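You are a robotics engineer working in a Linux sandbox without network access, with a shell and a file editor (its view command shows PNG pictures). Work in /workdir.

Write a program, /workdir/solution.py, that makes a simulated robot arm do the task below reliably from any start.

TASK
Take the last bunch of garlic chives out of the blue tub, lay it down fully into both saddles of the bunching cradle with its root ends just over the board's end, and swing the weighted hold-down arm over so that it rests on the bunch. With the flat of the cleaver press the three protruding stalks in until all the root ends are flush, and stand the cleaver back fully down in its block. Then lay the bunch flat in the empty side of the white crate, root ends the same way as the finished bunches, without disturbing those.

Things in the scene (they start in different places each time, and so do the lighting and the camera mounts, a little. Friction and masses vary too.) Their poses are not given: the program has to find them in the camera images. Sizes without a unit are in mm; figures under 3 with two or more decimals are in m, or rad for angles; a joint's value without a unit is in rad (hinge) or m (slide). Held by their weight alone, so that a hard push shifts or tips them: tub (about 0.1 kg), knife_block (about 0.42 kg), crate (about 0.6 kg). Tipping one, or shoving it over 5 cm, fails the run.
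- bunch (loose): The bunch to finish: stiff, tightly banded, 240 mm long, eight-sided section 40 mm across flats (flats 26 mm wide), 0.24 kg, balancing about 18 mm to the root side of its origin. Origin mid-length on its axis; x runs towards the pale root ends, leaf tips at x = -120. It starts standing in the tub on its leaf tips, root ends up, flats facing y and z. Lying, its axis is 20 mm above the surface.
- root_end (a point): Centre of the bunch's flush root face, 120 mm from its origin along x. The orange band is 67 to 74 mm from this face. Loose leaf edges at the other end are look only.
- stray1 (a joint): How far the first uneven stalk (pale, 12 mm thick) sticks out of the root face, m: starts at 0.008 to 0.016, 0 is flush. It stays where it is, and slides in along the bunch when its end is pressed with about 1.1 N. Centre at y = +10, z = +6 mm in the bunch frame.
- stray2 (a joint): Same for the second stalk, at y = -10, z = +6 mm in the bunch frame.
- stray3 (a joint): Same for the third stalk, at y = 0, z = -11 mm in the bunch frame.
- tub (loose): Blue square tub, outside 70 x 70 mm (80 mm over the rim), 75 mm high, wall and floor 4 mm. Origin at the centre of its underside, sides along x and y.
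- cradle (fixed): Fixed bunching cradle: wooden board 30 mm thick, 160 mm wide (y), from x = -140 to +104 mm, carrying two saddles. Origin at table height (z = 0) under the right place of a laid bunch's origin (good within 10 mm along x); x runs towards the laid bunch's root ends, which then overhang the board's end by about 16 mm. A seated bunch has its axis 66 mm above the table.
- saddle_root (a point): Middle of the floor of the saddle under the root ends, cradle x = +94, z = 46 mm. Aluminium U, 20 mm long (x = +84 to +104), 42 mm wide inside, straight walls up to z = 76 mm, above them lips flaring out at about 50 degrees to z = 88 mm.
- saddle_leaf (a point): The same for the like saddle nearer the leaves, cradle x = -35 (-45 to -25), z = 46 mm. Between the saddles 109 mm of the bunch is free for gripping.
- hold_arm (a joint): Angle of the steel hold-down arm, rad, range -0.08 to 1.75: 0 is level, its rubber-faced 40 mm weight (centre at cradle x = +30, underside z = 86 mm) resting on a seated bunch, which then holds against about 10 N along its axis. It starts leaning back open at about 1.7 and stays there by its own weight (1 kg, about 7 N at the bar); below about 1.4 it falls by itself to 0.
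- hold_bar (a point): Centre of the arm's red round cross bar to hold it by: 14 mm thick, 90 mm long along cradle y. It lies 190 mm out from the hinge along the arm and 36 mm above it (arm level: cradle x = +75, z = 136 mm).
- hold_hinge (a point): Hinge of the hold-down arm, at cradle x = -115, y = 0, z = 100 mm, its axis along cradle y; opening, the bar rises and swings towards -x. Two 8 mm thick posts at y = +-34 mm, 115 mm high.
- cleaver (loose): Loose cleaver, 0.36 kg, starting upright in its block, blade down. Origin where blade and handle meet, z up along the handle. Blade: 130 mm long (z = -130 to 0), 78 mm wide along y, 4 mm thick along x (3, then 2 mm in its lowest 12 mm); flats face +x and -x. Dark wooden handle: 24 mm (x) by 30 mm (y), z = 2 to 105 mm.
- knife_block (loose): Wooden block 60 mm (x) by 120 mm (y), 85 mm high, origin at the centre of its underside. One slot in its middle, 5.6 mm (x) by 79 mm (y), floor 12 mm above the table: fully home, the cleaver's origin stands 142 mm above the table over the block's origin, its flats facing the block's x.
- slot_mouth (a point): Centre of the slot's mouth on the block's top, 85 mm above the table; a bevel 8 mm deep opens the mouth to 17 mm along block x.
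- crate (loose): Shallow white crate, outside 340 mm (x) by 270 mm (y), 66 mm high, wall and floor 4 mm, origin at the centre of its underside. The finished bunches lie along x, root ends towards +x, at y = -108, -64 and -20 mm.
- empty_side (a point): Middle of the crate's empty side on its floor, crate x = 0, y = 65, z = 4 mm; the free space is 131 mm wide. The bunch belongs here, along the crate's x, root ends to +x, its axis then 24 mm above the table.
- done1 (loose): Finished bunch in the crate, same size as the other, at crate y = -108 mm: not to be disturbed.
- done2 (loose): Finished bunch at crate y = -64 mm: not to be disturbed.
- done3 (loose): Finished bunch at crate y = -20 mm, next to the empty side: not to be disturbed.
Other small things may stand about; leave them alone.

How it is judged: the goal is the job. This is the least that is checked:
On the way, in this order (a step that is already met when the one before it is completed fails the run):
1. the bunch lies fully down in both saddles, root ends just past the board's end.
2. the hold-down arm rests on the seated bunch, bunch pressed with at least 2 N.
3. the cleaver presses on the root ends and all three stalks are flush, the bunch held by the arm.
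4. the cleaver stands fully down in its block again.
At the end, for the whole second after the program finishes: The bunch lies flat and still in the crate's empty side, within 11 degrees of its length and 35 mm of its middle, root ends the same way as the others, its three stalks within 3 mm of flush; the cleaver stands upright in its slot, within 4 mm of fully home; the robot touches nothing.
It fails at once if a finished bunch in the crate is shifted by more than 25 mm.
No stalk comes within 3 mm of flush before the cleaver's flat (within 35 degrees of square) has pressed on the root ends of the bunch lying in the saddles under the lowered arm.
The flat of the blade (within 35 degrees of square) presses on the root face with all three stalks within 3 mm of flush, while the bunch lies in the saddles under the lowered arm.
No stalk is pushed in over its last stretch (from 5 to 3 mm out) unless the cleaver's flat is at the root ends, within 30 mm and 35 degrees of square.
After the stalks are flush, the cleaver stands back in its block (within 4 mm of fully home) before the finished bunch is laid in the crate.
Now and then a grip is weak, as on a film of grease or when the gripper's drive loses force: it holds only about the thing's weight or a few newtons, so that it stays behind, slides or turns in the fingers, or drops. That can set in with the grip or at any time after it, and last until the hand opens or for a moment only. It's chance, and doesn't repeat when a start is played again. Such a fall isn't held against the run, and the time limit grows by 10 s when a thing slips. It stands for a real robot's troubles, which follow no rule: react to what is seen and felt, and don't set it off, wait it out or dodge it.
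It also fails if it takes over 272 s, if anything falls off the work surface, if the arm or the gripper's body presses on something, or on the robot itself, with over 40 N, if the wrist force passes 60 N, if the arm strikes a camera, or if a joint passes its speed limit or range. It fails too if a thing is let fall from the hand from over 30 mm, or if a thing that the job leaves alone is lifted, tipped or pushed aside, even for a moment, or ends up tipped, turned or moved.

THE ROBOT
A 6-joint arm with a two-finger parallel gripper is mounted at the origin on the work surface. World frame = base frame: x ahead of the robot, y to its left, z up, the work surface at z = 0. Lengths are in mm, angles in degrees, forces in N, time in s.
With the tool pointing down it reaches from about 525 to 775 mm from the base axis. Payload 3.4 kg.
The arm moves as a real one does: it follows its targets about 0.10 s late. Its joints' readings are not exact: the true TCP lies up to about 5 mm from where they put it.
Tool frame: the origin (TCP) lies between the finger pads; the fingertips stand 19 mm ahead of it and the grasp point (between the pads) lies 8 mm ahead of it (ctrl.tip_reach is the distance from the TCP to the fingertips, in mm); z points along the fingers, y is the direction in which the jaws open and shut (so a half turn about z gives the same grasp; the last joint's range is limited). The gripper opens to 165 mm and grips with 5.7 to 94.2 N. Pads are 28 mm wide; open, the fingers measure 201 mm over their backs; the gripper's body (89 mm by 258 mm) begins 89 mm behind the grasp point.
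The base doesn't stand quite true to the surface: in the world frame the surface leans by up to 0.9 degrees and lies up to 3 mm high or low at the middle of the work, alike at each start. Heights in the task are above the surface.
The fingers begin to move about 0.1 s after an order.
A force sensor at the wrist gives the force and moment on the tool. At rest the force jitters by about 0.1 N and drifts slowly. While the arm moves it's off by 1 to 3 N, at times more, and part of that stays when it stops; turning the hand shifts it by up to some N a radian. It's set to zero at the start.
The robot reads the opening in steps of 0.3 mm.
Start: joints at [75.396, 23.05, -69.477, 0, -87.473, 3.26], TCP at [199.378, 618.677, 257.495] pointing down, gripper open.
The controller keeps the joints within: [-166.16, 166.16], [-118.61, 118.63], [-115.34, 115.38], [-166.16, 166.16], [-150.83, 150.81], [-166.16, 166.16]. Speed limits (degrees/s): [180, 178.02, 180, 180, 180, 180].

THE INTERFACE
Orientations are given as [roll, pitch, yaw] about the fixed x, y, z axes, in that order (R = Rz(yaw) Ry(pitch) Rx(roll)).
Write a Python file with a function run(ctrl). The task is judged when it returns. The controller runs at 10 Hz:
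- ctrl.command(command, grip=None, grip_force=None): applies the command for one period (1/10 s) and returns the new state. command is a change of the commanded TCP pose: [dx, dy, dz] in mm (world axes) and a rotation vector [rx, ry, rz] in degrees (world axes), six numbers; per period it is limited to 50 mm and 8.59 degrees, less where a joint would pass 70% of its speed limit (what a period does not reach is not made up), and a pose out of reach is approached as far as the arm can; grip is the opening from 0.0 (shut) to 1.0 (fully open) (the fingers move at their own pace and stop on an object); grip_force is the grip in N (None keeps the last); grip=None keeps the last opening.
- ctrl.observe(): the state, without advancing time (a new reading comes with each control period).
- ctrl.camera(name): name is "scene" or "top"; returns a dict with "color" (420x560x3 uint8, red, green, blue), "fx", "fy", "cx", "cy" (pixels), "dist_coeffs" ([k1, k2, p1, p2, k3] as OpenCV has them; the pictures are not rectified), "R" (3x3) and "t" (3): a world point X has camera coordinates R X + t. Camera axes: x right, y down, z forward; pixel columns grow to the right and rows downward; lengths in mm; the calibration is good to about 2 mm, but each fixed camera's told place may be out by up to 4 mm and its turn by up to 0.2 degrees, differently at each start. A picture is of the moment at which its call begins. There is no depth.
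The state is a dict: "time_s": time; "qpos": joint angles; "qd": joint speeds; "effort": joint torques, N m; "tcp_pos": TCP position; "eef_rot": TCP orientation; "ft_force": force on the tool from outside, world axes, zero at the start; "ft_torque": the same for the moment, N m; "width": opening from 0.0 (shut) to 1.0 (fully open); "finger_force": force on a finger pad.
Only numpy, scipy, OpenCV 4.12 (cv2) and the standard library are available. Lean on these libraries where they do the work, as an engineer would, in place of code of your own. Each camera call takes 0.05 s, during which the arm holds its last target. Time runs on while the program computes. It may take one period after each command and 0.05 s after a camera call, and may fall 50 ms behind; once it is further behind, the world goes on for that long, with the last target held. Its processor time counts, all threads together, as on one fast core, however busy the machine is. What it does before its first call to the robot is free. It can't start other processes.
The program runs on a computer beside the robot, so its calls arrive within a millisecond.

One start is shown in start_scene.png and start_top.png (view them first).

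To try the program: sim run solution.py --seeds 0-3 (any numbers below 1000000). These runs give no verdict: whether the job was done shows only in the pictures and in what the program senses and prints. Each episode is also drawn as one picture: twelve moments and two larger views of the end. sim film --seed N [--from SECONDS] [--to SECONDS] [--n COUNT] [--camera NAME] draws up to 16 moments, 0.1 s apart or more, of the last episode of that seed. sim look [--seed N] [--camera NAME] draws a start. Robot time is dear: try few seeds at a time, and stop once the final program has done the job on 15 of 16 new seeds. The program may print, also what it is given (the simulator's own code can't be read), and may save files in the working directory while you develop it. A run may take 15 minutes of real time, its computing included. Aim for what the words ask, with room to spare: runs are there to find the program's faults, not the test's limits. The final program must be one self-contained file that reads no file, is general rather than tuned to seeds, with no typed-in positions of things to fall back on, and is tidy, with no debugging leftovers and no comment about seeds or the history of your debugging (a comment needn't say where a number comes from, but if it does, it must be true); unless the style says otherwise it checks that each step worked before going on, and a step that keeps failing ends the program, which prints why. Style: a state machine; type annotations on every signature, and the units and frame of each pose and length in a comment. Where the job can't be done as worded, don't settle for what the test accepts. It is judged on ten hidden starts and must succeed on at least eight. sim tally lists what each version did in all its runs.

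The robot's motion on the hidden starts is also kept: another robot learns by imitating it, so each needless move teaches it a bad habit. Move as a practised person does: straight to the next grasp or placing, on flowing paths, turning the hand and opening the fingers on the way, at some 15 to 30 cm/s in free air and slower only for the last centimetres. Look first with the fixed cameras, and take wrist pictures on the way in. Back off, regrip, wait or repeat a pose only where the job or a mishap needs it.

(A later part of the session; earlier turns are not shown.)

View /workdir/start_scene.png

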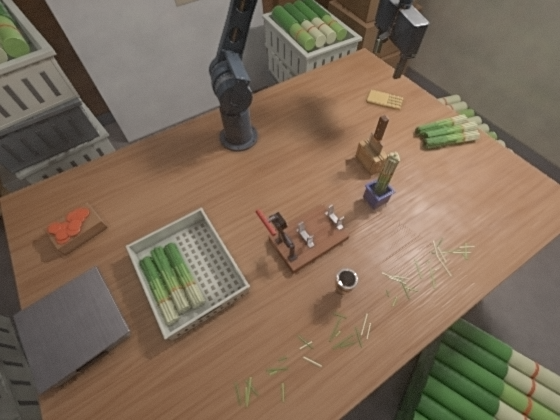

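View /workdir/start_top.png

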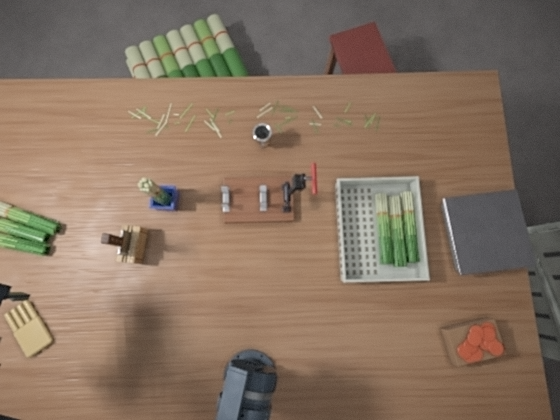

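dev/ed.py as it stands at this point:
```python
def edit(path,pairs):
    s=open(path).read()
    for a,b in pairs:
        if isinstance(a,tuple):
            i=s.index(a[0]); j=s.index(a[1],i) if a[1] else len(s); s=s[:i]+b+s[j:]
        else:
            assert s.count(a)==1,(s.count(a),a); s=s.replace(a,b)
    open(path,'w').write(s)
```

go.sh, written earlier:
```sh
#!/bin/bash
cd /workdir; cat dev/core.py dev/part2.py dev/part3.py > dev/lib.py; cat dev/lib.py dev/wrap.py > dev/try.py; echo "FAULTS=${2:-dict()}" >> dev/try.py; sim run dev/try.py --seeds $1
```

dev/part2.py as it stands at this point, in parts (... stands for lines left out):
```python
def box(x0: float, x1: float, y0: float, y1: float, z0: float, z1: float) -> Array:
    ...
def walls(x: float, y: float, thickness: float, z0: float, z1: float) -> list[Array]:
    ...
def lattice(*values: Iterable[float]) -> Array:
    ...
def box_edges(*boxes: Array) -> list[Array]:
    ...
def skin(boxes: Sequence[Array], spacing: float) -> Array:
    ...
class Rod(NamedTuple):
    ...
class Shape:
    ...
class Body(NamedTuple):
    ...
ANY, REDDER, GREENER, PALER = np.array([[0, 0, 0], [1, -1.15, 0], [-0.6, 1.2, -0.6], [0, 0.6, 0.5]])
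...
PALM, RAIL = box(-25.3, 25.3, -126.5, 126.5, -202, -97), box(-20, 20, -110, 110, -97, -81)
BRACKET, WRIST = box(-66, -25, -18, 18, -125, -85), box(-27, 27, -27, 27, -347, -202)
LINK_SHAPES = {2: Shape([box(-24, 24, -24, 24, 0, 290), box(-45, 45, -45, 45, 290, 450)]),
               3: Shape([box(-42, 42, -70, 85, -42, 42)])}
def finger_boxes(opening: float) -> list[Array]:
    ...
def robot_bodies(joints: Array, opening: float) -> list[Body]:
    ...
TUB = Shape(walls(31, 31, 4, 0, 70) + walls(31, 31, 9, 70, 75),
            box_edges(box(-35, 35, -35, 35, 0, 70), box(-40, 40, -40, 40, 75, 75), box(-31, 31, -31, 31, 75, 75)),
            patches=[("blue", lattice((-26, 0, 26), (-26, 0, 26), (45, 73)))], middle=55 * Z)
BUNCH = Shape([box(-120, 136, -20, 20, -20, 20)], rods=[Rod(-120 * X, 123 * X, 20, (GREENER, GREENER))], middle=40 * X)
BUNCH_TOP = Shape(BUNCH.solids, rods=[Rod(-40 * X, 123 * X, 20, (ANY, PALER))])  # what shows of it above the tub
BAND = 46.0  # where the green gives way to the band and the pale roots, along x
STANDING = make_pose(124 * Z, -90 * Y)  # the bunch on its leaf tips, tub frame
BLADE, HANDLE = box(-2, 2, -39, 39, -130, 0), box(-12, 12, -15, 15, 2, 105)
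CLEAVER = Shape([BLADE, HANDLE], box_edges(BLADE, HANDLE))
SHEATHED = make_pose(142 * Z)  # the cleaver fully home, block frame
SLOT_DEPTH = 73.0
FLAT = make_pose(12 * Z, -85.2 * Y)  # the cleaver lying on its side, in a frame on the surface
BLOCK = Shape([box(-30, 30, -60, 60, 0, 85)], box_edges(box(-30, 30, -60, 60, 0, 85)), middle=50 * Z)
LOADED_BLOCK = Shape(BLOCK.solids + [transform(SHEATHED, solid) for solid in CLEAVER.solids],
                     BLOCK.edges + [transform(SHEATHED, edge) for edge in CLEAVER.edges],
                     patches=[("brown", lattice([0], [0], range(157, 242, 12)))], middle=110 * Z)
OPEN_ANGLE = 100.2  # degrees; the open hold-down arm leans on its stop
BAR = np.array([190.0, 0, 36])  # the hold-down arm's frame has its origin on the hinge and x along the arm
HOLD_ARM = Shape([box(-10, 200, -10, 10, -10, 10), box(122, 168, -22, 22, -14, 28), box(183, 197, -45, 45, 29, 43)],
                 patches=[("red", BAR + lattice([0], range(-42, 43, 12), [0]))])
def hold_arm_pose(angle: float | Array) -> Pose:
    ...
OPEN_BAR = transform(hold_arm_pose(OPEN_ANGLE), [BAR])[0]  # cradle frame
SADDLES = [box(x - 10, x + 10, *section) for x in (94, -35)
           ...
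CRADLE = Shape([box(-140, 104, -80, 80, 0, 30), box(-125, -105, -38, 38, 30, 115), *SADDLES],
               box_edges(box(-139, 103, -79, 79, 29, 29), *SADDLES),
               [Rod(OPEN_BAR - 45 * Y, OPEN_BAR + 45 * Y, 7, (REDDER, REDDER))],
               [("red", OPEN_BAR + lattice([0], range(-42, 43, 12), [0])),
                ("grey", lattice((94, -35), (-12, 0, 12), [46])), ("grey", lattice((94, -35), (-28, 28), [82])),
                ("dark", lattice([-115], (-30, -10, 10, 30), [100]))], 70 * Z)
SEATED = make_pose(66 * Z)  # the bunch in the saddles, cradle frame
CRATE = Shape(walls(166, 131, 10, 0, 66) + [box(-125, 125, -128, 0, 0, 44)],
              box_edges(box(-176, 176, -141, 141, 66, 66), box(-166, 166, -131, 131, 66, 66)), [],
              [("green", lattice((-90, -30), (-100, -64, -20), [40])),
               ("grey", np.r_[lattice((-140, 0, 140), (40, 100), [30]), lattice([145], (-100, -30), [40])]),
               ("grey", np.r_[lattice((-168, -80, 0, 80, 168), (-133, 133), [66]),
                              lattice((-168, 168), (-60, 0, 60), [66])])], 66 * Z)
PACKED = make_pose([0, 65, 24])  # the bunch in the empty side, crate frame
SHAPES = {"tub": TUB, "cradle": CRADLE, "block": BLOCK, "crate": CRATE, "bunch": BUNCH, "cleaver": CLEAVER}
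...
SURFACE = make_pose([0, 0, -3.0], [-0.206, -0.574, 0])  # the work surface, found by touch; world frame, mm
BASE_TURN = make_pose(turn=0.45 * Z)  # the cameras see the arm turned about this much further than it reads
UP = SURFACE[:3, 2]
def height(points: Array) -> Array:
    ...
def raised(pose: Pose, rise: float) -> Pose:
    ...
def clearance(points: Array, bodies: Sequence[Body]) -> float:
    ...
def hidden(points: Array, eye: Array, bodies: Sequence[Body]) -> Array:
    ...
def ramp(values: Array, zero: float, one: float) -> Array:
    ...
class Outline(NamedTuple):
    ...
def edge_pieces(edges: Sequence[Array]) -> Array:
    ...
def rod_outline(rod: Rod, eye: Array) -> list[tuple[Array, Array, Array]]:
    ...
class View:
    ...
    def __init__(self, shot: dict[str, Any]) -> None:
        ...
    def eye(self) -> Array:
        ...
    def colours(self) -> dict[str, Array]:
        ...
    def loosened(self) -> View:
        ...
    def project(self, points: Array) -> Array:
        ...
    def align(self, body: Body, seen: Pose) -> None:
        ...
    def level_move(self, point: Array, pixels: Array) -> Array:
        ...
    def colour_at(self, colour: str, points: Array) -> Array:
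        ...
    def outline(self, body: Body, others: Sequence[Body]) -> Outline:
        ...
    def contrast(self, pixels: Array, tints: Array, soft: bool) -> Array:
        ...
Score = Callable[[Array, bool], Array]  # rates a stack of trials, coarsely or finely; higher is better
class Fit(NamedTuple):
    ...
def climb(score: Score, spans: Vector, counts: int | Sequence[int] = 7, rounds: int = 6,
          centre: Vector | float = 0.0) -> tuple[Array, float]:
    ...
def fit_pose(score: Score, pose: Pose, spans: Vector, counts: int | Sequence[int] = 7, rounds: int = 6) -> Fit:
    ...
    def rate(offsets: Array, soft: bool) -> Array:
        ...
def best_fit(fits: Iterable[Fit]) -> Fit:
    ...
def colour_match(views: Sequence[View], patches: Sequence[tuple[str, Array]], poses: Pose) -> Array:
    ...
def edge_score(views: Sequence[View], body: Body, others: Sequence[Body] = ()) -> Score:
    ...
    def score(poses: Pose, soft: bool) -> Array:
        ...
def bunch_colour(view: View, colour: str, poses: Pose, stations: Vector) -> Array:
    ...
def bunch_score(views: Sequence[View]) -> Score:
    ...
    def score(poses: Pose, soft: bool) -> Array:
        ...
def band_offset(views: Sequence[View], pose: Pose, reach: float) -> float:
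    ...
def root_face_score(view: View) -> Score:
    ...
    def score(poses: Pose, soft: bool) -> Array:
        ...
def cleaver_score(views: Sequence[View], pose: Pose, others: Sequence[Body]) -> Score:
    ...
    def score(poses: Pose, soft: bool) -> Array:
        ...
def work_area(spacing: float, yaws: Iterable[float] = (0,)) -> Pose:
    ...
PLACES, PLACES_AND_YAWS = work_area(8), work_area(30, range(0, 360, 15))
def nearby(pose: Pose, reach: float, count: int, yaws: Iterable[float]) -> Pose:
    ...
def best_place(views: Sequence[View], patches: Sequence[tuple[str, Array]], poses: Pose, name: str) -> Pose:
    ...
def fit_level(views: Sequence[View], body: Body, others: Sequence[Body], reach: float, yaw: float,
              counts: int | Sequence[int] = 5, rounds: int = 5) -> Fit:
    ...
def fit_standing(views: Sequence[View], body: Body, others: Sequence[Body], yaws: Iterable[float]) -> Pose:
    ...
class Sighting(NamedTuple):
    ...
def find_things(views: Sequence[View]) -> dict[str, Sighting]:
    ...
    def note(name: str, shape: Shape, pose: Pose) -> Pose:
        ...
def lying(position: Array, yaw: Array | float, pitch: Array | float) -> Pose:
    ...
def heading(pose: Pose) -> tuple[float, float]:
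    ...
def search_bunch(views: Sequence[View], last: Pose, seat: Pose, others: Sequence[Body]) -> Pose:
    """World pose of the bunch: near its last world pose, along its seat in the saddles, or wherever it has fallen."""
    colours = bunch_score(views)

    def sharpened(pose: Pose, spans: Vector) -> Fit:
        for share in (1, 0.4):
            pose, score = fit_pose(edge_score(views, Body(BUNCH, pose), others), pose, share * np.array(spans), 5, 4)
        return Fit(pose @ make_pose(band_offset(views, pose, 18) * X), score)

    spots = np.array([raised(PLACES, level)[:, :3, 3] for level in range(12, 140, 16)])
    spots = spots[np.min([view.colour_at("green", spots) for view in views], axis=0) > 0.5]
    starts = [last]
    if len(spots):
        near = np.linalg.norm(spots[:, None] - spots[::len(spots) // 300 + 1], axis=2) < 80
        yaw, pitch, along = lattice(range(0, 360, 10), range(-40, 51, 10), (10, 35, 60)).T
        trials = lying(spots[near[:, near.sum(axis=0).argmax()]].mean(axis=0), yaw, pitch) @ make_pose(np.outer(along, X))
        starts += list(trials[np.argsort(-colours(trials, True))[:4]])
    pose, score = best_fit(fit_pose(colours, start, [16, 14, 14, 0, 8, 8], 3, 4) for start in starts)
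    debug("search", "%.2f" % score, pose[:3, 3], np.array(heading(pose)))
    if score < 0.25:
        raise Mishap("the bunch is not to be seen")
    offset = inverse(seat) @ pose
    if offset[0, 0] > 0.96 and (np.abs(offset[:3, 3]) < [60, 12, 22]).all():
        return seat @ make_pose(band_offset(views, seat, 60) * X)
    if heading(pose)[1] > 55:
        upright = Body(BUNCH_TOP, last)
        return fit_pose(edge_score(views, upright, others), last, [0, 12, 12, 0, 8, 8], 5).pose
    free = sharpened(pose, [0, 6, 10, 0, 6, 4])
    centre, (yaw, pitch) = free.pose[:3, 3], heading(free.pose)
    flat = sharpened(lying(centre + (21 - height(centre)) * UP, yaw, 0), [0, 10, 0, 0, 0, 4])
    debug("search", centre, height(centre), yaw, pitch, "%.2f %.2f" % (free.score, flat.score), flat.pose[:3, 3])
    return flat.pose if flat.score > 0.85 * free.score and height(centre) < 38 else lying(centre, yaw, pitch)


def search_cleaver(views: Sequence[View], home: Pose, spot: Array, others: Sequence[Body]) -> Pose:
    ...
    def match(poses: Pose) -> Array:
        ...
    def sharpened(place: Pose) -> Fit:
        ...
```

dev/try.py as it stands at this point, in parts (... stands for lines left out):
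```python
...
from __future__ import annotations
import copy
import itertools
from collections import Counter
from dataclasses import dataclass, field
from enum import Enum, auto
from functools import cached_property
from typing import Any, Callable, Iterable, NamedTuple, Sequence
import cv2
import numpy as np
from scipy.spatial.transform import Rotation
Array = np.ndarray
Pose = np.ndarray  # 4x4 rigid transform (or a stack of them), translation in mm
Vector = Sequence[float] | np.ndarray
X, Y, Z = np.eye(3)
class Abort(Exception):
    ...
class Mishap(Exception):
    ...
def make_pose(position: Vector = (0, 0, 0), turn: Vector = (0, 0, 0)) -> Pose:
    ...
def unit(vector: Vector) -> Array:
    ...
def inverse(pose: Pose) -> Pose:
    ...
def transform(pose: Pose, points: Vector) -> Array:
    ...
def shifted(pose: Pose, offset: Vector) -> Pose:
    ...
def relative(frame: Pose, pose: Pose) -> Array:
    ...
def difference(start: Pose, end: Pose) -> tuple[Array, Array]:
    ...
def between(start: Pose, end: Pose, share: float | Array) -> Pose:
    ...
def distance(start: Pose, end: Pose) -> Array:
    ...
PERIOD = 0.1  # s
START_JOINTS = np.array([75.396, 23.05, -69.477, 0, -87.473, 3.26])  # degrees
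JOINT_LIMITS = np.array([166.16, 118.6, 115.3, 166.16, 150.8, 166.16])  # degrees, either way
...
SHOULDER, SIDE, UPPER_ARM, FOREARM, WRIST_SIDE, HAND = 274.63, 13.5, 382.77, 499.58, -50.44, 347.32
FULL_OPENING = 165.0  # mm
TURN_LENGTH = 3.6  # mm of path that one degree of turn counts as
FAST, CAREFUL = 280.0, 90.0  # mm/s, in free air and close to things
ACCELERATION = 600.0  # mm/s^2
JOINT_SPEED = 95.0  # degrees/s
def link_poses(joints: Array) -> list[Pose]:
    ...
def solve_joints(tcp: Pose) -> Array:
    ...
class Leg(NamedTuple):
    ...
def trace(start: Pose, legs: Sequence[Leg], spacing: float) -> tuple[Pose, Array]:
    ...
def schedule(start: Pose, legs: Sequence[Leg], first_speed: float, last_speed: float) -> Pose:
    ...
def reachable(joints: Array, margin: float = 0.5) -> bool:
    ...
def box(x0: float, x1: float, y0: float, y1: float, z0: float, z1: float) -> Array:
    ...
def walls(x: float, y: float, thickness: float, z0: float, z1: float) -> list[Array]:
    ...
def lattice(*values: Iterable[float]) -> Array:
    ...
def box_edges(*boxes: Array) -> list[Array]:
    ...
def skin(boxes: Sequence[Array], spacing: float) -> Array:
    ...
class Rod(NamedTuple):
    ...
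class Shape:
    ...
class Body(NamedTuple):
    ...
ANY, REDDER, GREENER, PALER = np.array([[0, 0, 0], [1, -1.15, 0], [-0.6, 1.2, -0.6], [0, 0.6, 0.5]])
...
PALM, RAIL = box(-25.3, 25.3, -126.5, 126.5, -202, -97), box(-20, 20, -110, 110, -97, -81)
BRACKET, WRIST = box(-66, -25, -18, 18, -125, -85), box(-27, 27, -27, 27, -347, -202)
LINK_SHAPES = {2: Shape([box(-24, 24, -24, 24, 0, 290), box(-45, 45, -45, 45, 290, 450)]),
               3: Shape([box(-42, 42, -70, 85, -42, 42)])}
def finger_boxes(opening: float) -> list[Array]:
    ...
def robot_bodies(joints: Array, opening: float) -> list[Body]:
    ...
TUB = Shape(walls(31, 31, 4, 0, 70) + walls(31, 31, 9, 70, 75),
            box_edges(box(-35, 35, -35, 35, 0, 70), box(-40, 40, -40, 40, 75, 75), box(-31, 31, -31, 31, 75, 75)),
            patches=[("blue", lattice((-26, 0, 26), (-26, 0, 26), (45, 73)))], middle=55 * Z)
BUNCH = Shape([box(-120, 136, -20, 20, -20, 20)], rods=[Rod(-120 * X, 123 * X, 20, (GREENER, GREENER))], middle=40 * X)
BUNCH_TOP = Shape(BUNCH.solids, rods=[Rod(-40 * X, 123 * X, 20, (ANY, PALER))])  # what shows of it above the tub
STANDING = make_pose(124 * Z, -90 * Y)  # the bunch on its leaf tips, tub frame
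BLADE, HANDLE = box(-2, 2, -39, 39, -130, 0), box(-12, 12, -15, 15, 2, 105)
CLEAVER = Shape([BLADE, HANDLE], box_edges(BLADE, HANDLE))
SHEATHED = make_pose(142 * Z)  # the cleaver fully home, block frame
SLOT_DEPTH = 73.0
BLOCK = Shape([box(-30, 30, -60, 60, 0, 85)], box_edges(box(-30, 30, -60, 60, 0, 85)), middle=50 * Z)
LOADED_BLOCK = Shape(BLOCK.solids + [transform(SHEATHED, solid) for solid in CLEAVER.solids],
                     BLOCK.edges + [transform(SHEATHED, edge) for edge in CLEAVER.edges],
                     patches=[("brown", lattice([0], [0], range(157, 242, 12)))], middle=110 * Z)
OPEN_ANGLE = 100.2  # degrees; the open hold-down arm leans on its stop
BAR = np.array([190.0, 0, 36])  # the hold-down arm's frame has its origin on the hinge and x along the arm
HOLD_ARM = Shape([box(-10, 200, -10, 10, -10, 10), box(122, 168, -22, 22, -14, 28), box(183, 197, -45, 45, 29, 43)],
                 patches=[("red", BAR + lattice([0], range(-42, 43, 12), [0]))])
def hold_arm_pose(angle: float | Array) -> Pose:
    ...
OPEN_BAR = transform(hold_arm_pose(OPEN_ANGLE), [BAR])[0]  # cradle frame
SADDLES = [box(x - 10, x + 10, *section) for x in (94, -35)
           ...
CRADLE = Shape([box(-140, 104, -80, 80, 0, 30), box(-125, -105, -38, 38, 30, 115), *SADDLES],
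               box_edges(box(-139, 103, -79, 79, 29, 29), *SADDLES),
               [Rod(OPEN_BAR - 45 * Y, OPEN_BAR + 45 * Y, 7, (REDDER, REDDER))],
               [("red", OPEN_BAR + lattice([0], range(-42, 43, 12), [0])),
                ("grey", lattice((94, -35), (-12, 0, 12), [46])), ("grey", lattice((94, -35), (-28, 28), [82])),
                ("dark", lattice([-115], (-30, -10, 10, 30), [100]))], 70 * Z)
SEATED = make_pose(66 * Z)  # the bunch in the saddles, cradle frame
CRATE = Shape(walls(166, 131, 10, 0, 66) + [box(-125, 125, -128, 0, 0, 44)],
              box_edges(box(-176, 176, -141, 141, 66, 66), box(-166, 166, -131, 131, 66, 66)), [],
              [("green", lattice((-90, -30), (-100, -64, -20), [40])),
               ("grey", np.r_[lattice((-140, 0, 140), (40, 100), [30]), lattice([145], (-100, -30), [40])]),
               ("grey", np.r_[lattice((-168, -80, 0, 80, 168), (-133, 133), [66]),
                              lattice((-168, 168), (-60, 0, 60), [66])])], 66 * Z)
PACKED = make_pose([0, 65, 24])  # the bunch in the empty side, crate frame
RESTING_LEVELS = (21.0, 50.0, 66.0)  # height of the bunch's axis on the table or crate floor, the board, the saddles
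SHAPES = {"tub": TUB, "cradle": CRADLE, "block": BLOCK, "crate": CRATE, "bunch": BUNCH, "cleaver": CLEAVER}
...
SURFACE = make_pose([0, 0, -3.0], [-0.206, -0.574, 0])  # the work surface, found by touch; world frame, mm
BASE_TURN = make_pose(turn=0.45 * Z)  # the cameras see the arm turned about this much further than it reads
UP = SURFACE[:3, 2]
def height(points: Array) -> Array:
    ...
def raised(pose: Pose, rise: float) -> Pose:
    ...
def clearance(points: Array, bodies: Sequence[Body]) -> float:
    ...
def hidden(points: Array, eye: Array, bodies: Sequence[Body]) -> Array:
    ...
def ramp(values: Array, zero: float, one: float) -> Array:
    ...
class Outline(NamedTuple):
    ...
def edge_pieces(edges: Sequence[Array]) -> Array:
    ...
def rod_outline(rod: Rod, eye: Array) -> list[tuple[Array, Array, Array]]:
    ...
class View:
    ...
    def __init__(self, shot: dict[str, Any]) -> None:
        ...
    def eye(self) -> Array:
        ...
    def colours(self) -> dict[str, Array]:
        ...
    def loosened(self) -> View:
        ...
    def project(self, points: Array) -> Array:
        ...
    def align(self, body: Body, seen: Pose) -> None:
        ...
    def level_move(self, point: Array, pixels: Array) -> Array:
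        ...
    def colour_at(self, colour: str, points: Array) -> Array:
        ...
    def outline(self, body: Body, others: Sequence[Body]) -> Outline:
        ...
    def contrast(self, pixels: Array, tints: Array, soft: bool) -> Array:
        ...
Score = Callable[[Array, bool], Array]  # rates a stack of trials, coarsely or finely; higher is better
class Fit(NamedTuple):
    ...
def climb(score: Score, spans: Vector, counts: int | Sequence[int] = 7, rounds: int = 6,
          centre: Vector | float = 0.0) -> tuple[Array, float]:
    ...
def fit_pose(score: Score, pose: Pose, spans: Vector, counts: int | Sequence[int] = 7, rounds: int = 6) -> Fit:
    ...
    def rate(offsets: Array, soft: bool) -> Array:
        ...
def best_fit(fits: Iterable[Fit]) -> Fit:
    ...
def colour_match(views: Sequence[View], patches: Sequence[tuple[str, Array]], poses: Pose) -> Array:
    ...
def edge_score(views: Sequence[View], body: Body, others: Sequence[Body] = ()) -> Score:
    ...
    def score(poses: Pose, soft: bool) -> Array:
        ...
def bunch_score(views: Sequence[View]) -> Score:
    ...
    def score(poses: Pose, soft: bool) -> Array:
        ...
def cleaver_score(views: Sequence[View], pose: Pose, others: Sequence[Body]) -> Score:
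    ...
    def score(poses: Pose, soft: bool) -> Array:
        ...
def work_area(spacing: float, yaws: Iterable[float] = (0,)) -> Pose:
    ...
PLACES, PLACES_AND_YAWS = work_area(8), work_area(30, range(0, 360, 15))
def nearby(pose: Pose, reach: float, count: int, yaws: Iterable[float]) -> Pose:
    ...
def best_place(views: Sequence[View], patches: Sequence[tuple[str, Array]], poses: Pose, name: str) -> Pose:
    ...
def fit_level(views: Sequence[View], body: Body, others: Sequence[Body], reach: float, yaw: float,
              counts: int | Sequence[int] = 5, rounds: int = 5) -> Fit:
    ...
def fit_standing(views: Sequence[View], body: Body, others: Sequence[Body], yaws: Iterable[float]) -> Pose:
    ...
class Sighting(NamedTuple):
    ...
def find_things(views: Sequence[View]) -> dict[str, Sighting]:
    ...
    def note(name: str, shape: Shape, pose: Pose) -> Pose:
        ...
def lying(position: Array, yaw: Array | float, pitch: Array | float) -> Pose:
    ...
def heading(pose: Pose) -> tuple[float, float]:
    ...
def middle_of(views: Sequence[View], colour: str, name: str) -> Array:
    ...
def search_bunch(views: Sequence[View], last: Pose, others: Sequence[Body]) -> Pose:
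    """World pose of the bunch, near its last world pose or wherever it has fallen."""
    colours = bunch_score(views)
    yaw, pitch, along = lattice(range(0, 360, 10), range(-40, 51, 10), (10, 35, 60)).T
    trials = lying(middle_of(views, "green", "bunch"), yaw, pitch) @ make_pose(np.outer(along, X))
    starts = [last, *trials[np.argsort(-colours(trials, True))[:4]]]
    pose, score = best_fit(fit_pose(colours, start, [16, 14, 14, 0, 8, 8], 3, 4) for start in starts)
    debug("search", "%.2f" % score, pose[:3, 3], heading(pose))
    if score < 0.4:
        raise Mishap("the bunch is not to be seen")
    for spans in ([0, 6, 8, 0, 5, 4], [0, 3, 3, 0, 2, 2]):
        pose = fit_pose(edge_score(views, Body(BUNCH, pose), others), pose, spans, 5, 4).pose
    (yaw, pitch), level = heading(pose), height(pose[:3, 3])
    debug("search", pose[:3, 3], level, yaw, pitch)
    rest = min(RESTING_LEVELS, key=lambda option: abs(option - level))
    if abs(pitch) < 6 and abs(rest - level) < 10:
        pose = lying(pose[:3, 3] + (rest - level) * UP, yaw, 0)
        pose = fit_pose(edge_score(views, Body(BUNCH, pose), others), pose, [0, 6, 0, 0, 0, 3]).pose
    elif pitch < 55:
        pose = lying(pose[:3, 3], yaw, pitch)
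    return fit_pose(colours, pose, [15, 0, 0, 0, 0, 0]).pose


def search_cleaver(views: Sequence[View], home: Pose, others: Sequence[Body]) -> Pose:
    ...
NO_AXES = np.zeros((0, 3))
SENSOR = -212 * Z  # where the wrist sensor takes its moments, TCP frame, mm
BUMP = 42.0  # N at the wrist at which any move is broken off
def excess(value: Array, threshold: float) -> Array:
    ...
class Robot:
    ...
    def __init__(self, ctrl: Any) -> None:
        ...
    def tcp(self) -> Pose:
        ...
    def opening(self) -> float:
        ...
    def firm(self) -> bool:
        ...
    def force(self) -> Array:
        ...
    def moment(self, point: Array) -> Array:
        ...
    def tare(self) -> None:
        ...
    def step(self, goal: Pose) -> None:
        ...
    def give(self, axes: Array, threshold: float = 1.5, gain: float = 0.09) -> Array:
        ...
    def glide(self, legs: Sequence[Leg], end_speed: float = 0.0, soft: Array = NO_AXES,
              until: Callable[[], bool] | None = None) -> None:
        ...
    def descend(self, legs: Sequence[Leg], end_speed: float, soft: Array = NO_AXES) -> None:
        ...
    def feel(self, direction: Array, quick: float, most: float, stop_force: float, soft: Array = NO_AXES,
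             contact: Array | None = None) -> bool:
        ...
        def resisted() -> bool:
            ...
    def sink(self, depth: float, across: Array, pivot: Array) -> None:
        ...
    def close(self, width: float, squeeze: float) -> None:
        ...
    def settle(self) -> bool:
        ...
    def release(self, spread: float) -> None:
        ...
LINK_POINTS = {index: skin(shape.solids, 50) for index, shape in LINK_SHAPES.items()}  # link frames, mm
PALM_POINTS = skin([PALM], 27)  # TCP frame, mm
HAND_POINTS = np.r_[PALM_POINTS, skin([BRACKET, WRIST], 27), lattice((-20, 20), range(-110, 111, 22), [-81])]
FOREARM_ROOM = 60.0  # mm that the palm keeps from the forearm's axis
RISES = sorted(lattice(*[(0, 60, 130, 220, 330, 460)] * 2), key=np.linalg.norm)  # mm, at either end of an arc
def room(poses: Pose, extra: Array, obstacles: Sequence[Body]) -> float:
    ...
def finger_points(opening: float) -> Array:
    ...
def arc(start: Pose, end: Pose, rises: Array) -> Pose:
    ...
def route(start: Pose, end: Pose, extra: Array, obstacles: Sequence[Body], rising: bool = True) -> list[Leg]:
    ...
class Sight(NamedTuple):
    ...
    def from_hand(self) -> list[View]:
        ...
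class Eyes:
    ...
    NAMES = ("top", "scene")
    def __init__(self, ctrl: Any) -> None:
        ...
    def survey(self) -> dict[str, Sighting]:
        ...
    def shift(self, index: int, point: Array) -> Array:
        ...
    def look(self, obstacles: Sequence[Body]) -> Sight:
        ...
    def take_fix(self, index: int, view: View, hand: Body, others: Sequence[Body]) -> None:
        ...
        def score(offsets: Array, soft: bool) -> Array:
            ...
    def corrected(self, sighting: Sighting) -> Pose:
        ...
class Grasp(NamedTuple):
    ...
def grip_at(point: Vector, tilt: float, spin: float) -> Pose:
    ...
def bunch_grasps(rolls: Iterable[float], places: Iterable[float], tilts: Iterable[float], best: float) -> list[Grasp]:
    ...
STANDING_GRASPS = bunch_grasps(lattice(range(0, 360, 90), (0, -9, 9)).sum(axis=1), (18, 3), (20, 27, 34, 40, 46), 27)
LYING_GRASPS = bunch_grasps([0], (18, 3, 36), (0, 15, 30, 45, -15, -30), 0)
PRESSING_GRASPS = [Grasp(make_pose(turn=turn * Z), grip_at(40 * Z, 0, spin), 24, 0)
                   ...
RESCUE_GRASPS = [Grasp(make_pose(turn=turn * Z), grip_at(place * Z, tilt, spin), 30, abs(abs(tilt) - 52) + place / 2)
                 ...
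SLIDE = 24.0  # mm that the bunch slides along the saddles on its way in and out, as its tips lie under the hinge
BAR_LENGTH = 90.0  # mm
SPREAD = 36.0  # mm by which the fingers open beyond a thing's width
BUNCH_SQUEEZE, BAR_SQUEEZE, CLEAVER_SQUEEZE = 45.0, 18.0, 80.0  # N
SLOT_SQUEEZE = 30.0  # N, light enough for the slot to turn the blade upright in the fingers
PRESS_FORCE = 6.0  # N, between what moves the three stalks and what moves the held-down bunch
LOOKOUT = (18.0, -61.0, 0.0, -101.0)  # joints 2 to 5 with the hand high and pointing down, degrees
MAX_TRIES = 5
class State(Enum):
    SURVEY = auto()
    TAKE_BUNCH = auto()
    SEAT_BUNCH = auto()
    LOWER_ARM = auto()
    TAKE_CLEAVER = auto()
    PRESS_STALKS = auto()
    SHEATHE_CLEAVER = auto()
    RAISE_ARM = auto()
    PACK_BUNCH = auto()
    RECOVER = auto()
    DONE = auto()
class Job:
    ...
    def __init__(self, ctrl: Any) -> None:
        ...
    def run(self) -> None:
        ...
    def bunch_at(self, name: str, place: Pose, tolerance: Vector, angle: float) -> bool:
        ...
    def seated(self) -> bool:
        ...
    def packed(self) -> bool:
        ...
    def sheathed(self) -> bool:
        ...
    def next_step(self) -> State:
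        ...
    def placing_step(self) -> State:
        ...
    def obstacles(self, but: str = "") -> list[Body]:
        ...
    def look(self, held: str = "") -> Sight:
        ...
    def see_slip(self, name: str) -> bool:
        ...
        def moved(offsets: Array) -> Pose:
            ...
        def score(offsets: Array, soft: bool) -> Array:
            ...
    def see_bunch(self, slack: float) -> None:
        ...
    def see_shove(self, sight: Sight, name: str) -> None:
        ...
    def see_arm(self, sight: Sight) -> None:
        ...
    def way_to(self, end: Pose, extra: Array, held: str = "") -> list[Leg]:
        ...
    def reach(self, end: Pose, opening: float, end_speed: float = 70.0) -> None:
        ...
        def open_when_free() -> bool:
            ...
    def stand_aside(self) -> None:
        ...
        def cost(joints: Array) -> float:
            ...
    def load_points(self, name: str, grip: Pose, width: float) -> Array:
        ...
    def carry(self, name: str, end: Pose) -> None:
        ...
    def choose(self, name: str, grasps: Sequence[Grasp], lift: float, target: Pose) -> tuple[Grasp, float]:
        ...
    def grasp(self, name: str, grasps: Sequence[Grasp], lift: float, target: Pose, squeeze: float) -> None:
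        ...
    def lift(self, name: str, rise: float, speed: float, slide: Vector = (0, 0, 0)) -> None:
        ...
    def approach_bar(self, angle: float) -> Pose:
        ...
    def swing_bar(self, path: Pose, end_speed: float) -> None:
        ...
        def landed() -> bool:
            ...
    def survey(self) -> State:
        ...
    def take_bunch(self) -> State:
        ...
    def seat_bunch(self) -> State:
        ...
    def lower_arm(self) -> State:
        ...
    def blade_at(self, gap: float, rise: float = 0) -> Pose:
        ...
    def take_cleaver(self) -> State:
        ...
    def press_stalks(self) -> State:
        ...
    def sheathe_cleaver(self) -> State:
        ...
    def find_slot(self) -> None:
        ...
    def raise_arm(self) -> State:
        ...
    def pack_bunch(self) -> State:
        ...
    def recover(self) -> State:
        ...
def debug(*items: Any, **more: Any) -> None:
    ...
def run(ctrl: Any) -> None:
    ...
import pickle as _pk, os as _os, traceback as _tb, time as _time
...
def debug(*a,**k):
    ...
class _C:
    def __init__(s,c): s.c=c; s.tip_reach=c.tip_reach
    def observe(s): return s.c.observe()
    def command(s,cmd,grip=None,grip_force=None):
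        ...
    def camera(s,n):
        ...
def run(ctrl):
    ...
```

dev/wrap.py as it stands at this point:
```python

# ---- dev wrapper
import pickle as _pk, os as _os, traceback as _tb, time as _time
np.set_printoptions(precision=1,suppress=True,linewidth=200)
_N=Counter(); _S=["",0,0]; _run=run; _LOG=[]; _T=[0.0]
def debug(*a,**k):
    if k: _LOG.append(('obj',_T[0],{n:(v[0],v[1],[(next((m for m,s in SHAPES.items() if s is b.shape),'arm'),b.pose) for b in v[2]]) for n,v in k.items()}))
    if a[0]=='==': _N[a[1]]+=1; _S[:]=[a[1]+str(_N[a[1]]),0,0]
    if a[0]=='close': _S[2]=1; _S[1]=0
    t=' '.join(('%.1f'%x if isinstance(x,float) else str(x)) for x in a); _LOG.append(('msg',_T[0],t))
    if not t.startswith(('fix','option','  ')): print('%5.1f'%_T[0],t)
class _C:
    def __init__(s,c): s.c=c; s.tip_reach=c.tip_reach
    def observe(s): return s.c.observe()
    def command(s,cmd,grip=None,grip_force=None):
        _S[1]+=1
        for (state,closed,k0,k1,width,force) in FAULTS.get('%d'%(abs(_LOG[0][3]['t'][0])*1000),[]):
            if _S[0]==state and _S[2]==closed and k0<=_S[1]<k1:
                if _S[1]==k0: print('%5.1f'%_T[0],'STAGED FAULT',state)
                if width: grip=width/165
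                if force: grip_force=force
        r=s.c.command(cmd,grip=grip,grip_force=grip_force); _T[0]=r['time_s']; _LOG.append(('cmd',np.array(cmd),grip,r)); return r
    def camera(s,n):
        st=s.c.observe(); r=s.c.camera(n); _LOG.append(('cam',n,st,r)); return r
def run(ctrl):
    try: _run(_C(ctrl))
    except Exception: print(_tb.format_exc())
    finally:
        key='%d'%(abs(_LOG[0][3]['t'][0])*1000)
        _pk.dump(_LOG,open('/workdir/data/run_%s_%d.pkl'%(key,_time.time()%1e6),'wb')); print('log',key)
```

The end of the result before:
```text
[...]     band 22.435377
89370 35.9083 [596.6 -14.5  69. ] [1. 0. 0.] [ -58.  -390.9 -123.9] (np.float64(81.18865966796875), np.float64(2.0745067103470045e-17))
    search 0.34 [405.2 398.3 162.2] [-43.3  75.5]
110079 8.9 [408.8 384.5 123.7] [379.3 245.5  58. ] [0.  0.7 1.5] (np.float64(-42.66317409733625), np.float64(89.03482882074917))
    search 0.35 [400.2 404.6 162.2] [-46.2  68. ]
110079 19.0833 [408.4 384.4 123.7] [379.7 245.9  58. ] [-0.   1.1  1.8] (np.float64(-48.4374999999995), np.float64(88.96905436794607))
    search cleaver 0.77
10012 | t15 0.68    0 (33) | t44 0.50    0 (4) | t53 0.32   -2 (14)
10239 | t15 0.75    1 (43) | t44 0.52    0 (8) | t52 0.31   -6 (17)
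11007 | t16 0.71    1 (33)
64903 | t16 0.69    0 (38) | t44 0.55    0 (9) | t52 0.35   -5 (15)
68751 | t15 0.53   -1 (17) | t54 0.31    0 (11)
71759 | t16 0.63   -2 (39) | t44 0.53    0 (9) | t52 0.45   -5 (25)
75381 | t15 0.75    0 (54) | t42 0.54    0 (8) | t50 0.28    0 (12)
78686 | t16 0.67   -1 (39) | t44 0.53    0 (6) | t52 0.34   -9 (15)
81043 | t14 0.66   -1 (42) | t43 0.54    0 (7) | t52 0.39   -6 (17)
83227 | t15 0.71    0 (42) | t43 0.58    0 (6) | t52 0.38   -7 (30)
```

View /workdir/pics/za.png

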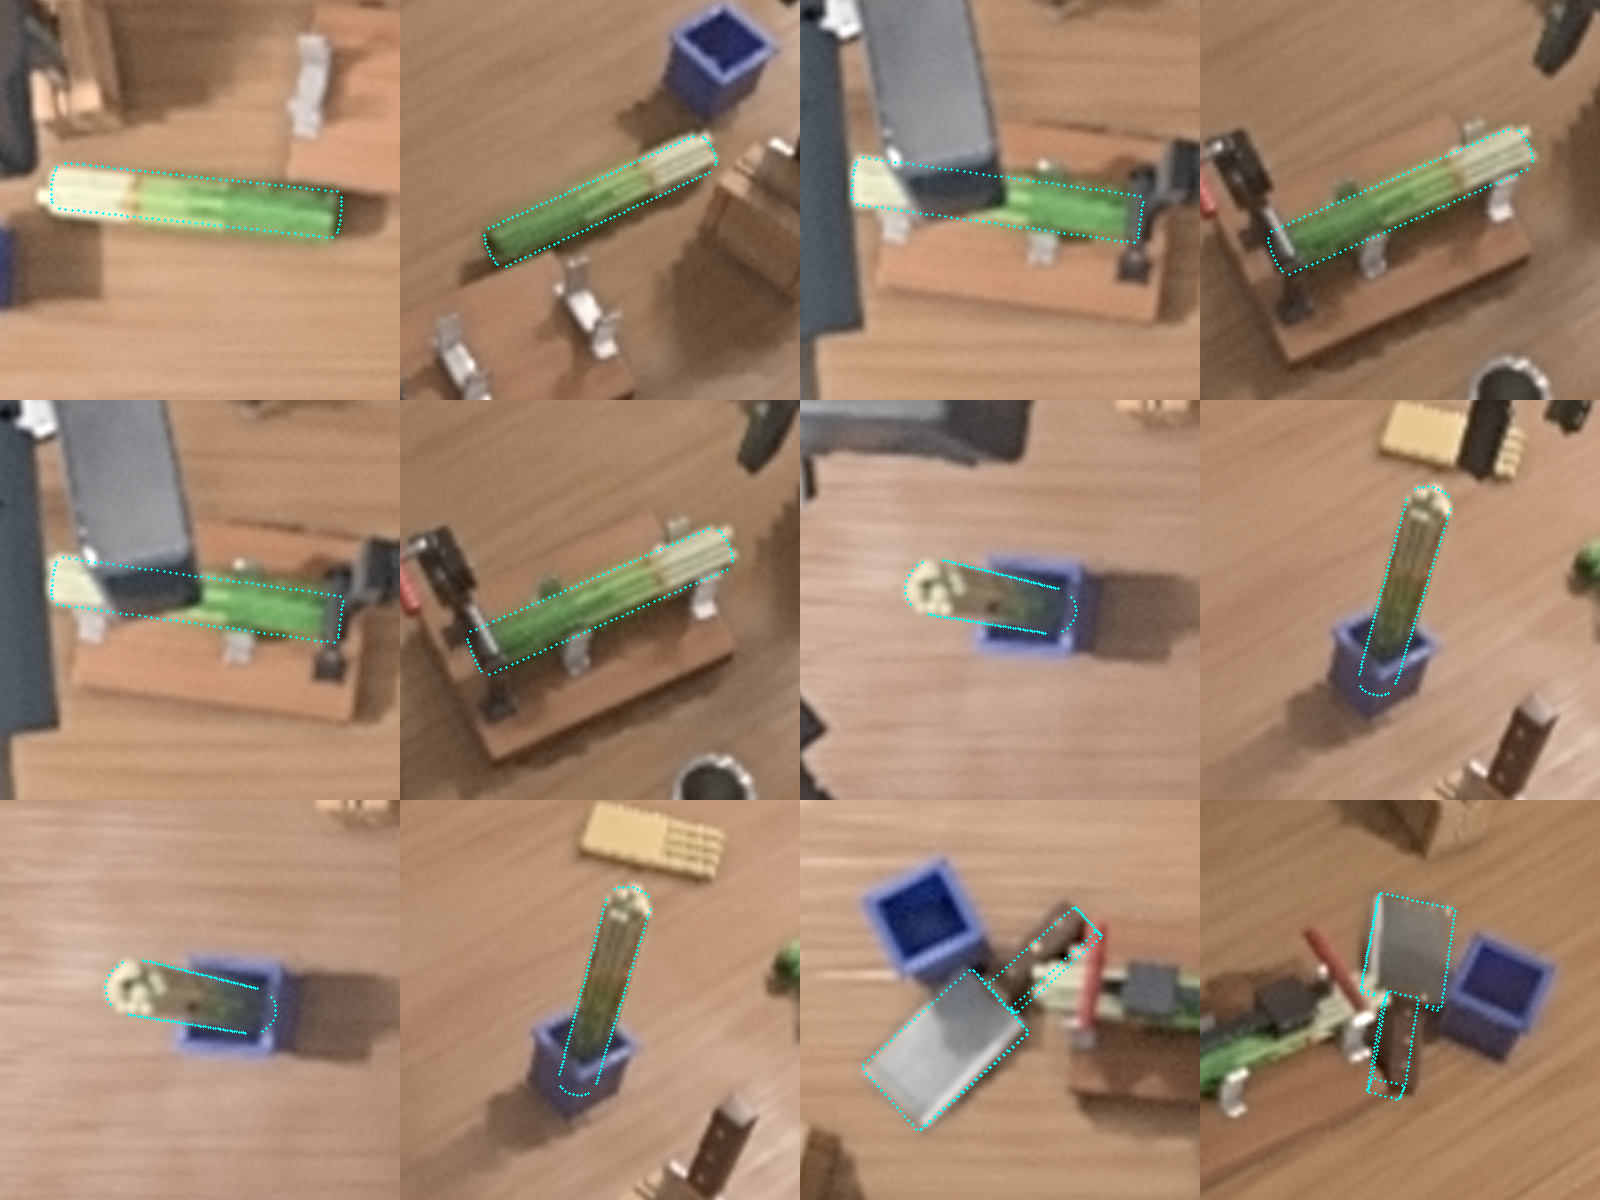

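```bash
cd /workdir; python3 - <<'E'
import sys; sys.path.insert(0,'dev')
from ed import edit
edit('dev/part2.py',[
('''    if heading(pose)[1] > 55:
        upright = Body(BUNCH_TOP, last)
        return fit_pose(edge_score(views, upright, others), last, [0, 12, 12, 0, 8, 8], 5).pose
''',''),
(('    spots = np.array([raised(PLACES','    debug("search", "%.2f" % score'),'''    if last[:3, 0] @ UP > 0.7:
        pose = fit_pose(edge_score(views, Body(BUNCH_TOP, last), others), last, [0, 16, 16, 0, 12, 12]).pose
        debug("search upright", 100 * root_face_score(views[0])(pose[None], False)[0], *difference(last, pose))
        if root_face_score(views[0])(pose[None], False)[0] > 0.35:
            return pose
    spots = np.array([raised(PLACES, level)[:, :3, 3] for level in range(12, 140, 16)])
    spots = spots[np.min([view.colour_at("green", spots) for view in views], axis=0) > 0.5]
    if not len(spots):
        raise Mishap("the bunch is not to be seen")
    near = np.linalg.norm(spots[:, None] - spots[::len(spots) // 300 + 1], axis=2) < 80
    yaw, pitch, along = lattice(range(0, 360, 10), range(-40, 51, 10), (10, 35, 60)).T
    trials = lying(spots[near[:, near.sum(axis=0).argmax()]].mean(axis=0), yaw, pitch) @ make_pose(np.outer(along, X))
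    starts = trials[np.argsort(-colours(trials, True))[:4]]
    pose, score = best_fit(fit_pose(colours, start, [16, 14, 14, 0, 8, 8], 3, 4) for start in starts)
'''),
('if score < 0.25:\n        raise Mishap("the bunch is not to be seen")','if score < 0.4:\n        raise Mishap("the bunch is not seen plainly")'),
])
edit('dev/wrap.py',[("if a[0]=='close': _S[2]=1; _S[1]=0","if a[0]=='close': _S[2]+=1; _S[1]=0")])
E
dev/go.sh 0,10,1,3 "{'89370':[('SEAT_BUNCH1',0,12,14,46,0)],'110079':[('TAKE_BUNCH1',1,1,5,41.5,0)],'68751':[('SHEATHE_CLEAVER1',0,11,14,30,0)],'75381':[('LOWER_ARM1',1,18,20,100,0),('PACK_BUNCH1',0,19,21,46,0)]}" 2>&1 | grep -v see_shove
```

```text
seed 0: ran (66.45 s, 2.55 s of it while the program computed)
  peaks (forces smoothed over 0.04 s; joint_speed as a share of its limit): {'wrist_N': 32.59, 'joint_speed': 0.37}
  printed:
      0.0 == SURVEY
      0.0 == TAKE_BUNCH
      0.0 choice 63 0.0 76.0 6
      6.3 close 39.8 45.0 [-0.2 -0.  -0.3]
      7.0 inhand bunch 0.96 +0.01 [-4.7 -1.2  6.5] False
      7.0 == SEAT_BUNCH
      8.2 STAGED FAULT SEAT_BUNCH1
    SEAT_BUNCH: the thing slipped out of the fingers
      8.6 == RECOVER
     11.8 search upright 0.0 [  0.1 -21.9   0.1] [-7.9 -9.6 -0. ]
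     11.8 search 0.95 [513.6 179.7  19.3] [84.9 -6.8]
     11.8 band 38.727806
     11.8 band 39.248627
     11.8 search [511.3 179.8  10.7] 9.2 84.7 -4.3 2.33 2.31 [515.2 174.4  22.5]
     11.8 == TAKE_BUNCH
     11.8 choice 1 0.0 76.0 6
     16.5 close 39.8 44.9 [-0.   0.4  0. ]
     17.0 inhand bunch 2.27 +0.00 [ 5.   0.1 -1.8] False
     17.0 == SEAT_BUNCH
     18.5 inhand bunch 2.57 +-0.00 [3.8 0.1 1.2] False
     20.1 sunk [23.9 -0.3  5.8] [-0. -0. -0.] [ 2.3 -0.   1.3]
     20.8 slid True 0.7 -0.6 1.2 [2.7 1.6 8.4]
     21.0 == LOWER_ARM
     22.8 band 45.78191
     22.8 see_bunch 0.72 2.0
     23.9 close 89.8 18.0 [-0.6  1.4  1.3]
    LOWER_ARM: the hand bumped into something
     24.4 == RECOVER
     27.5 see_arm [ 0.  98.2]
     27.5 == LOWER_ARM
     29.6 band 45.372314
     29.6 see_bunch 0.75 1.0
     30.7 close 89.8 18.0 [-0.2  1.4  0.9]
     34.2 lowered True -0.2 [-5.8 -1.   0.5]
     34.4 == TAKE_CLEAVER
     34.4 choice 0 0 60.0 2
     38.3 close 23.6 79.2 [0.3 0.6 0.2]
     39.4 inhand cleaver 5.58 +0.13 [-10.4   2.   -1. ] False
     39.4 drawn 20.2
     39.4 == PRESS_STALKS
     40.9 inhand cleaver 4.03 +0.04 [5.6 0.  0. ] False
     42.8 pressed True 2.4 -7.8
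     42.8 == SHEATHE_CLEAVER
     44.5 inhand cleaver 5.63 +-0.03 [-6.1  1.6 -1.2] False
     45.8 entered 59.5 [-0.7 -0.1 -0.1]
     47.4 home True -0.1 [-2.  -1.  14.5]
     47.6 == RAISE_ARM
     50.9 close 89.8 18.0 [-4.6 -0.5  5.4]
     54.3 == TAKE_BUNCH
     54.3 choice 0 0.0 76.0 6
     57.4 close 39.8 45.0 [ 0.5 -0.1 -1.3]
     58.2 inhand bunch 2.50 +0.00 [ 0.  -0.1 -0.8] False
     58.2 == PACK_BUNCH
     62.0 inhand bunch 1.22 +0.09 [-7.7 27.3 12.1] False
     63.9 packed True [ 0.2 -0.3  0.1]
     65.0 band 17.317257
     65.0 see_bunch 0.41 -3.0
    log 89370
seed 10: ran (53.89 s, 1.79 s of it while the program computed)
  peaks (forces smoothed over 0.04 s; joint_speed as a share of its limit): {'wrist_N': 24.45, 'joint_speed': 0.29}
  printed:
      0.0 == SURVEY
      0.0 == TAKE_BUNCH
      0.0 choice 125 14.0 76.0 6
      5.5 close 39.8 44.9 [ 0.9 -0.5  3.8]
      5.5 STAGED FAULT TAKE_BUNCH1
    The bunch did not come along; gripping it again.
      7.2 close 39.8 45.0 [1.3 1.  6.8]
      7.9 inhand bunch 0.71 +-0.01 [ 5.6  1.2 -3.3] False
      7.9 == SEAT_BUNCH
     11.0 inhand bunch 2.47 +0.00 [-1.2 -8.7 -3.8] False
     12.8 sunk [21.5 -1.3  2.8] [ 0.1  0.3 -0.8] [ 0.1 -0.2 -0.1]
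     14.4 slid True 1.7 -1.9 -2.3 [-9.9  5.8 15.2]
     14.6 == LOWER_ARM
     16.5 band 34.4163
     16.5 see_bunch 0.69 0.0
     17.6 close 89.8 18.0 [-5.6  1.2  1.1]
     21.3 lowered True 1.9 [ 2.8 -4.9 -0.9]
     21.5 == TAKE_CLEAVER
     21.5 choice 0 0 60.0 4
     25.3 close 23.9 78.8 [-0.4 -0.2  0.8]
     26.4 inhand cleaver 5.27 +-0.00 [ 0.9 -1.4 -2.3] False
     26.4 drawn 40.7
     26.4 == PRESS_STALKS
     27.8 inhand cleaver 3.57 +-0.00 [4.7 0.  0. ] False
     30.1 pressed True -1.3 -7.4
     30.1 == SHEATHE_CLEAVER
     31.8 inhand cleaver 5.08 +-0.01 [ 0.9 -1.4 -2.1] False
     33.1 entered 59.5 [ 1.1  0.7 -0.3]
     34.3 home True 3.7 [-2.6 -0.7 10.4]
     34.5 == RAISE_ARM
     38.1 close 89.8 18.0 [-1.3  0.3  1.2]
     41.5 == TAKE_BUNCH
     41.5 choice 1 0.0 76.0 6
     44.6 close 39.8 44.7 [-0.2 -0.2  0.8]
     45.5 inhand bunch 2.44 +0.02 [  0.  -13.1  -6.3] False
     45.5 == PACK_BUNCH
     49.4 inhand bunch 0.32 +0.06 [ 11.1  19.3 -30. ] False
     51.2 packed True [ 0.  -0.2  0.1]
     52.4 band 22.738798
     52.4 see_bunch 0.29 -3.0
    log 110079
seed 1: ran (37.83 s, 2.12 s of it while the program computed)
  peaks (forces smoothed over 0.04 s; joint_speed as a share of its limit): {'wrist_N': 22.38, 'joint_speed': 0.33}
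  printed:
      0.0 == SURVEY
      0.0 == TAKE_BUNCH
      0.0 choice 63 0.0 76.0 6
      6.7 close 39.8 45.0 [-0.1 -0.1  0.9]
      7.4 inhand bunch 0.83 +0.04 [ 4.4 -7.2  7.2] False
      7.4 == SEAT_BUNCH
      9.7 inhand bunch 2.83 +0.00 [3.6 5.  2.7] False
     11.5 sunk [24.2  1.6  5.8] [-0.  -0.  -0.4] [-2.7  0.2  0.8]
     13.0 slid True -0.2 1.5 -1.4 [-12.1   6.   21.4]
     13.2 == LOWER_ARM
     15.1 band 22.857395
     15.1 see_bunch 0.55 3.0
     16.2 close 89.8 18.0 [-13.1  -1.5   9.6]
     19.8 lowered True -1.9 [ 0.9 -7.8  1.3]
     20.0 == TAKE_CLEAVER
     20.0 choice 0 0 60.0 2
     23.8 close 23.6 79.9 [-0.7  1.   2. ]
     24.9 inhand cleaver 3.28 +0.00 [1.9 7.2 2.8] False
     24.9 drawn 43.1
     24.9 == PRESS_STALKS
     26.7 inhand cleaver 2.49 +0.65 [-60.6   7.2   7.2] True
     27.5 inhand cleaver 1.47 +0.32 [-72.    6.3  -7.2] True
     28.4 inhand cleaver 1.19 +-0.03 [ 5.6 -7.2 -2.6] False
     31.3 pressed False -9.2 0.6
    PRESS_STALKS: the blade did not meet the root face
     31.3 == RECOVER
     31.6 == SHEATHE_CLEAVER
     32.6 STAGED FAULT SHEATHE_CLEAVER1
    SHEATHE_CLEAVER: the thing slipped out of the fingers
     33.1 == RECOVER
     35.9 search cleaver 0.63
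     35.9 == TAKE_CLEAVER
    Stopped: there is no way to take hold of the cleaver where it is
    log 68751
seed 3: ran (64.57 s, 3.77 s of it while the program computed)
  peaks (forces smoothed over 0.04 s; joint_speed as a share of its limit): {'wrist_N': 24.78, 'joint_speed': 0.32}
  printed:
      0.0 == SURVEY
      0.0 == TAKE_BUNCH
      0.0 choice 183 0.0 76.0 6
      5.5 close 39.8 45.0 [ 0.5 -0.3  1. ]
      6.2 inhand bunch 0.85 +0.04 [ 0.3  1.2 -6.5] False
      6.2 == SEAT_BUNCH
     10.2 inhand bunch 2.69 +0.00 [-1.2  6.9  3.6] False
     11.9 sunk [24.3  0.   5.7] [ 0. -0.  0.] [ 0.1 -0.2  0.8]
     13.3 slid True -0.6 -0.7 -0.2 [-9.6  5.9 25.4]
     13.5 == LOWER_ARM
     15.4 band 52.93896
     15.4 see_bunch 0.73 -2.0
     16.5 close 89.8 18.0 [-5.   3.3  3.9]
     18.2 STAGED FAULT LOWER_ARM1
    LOWER_ARM: the thing slipped out of the fingers
     18.6 == RECOVER
     21.0 see_arm [80.8  0. ]
     21.0 == TAKE_CLEAVER
     21.0 choice 0 0 60.0 2
     24.4 close 23.6 79.7 [-0.3  0.1  0.9]
     25.5 inhand cleaver 5.04 +0.00 [ 0.  -3.4 -1.9] False
     25.5 drawn 43.8
     25.5 == PRESS_STALKS
     26.9 inhand cleaver 3.99 +0.00 [ 2.2 -1.9 -1.4] False
     29.2 pressed True -0.9 -9.4
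     29.2 == SHEATHE_CLEAVER
     30.8 inhand cleaver 5.17 +-0.00 [ 4.1 -6.8 -3. ] False
     32.1 entered 59.5 [ 0.4  0.4 -0.4]
     33.6 home True 0.4 [-0.4 -0.9  6.2]
     33.8 == RAISE_ARM
     37.2 close 89.8 18.0 [-8.3 -0.7  9.8]
     40.6 == TAKE_BUNCH
     40.6 choice 1 0.0 76.0 6
     43.7 close 39.8 45.0 [-0.4  0.1 -0.2]
     44.6 inhand bunch 2.68 +0.01 [1.2 8.2 7.1] False
     44.6 == PACK_BUNCH
     46.6 STAGED FAULT PACK_BUNCH1
    PACK_BUNCH: the thing slipped out of the fingers
     47.0 == RECOVER
    RECOVER: the bunch is not to be seen
     49.9 == RECOVER
    RECOVER: the bunch is not to be seen
     52.9 == RECOVER
    RECOVER: the bunch is not to be seen
     55.6 == RECOVER
    RECOVER: the bunch is not to be seen
     58.0 == RECOVER
    RECOVER: the bunch is not to be seen
     60.4 == RECOVER
    RECOVER: the bunch is not to be seen
     62.9 == RECOVER
    Stopped: RECOVER was tried 7 times; the last trouble was that the bunch is not to be seen
    log 75381
seed 0 drawn, picture: /workdir/pics/film_54_0.png
seed 1 drawn, picture: /workdir/pics/film_54_1.png
seed 3 drawn, picture: /workdir/pics/film_54_3.png
seed 10 drawn, picture: /workdir/pics/film_54_10.png
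4 run
```

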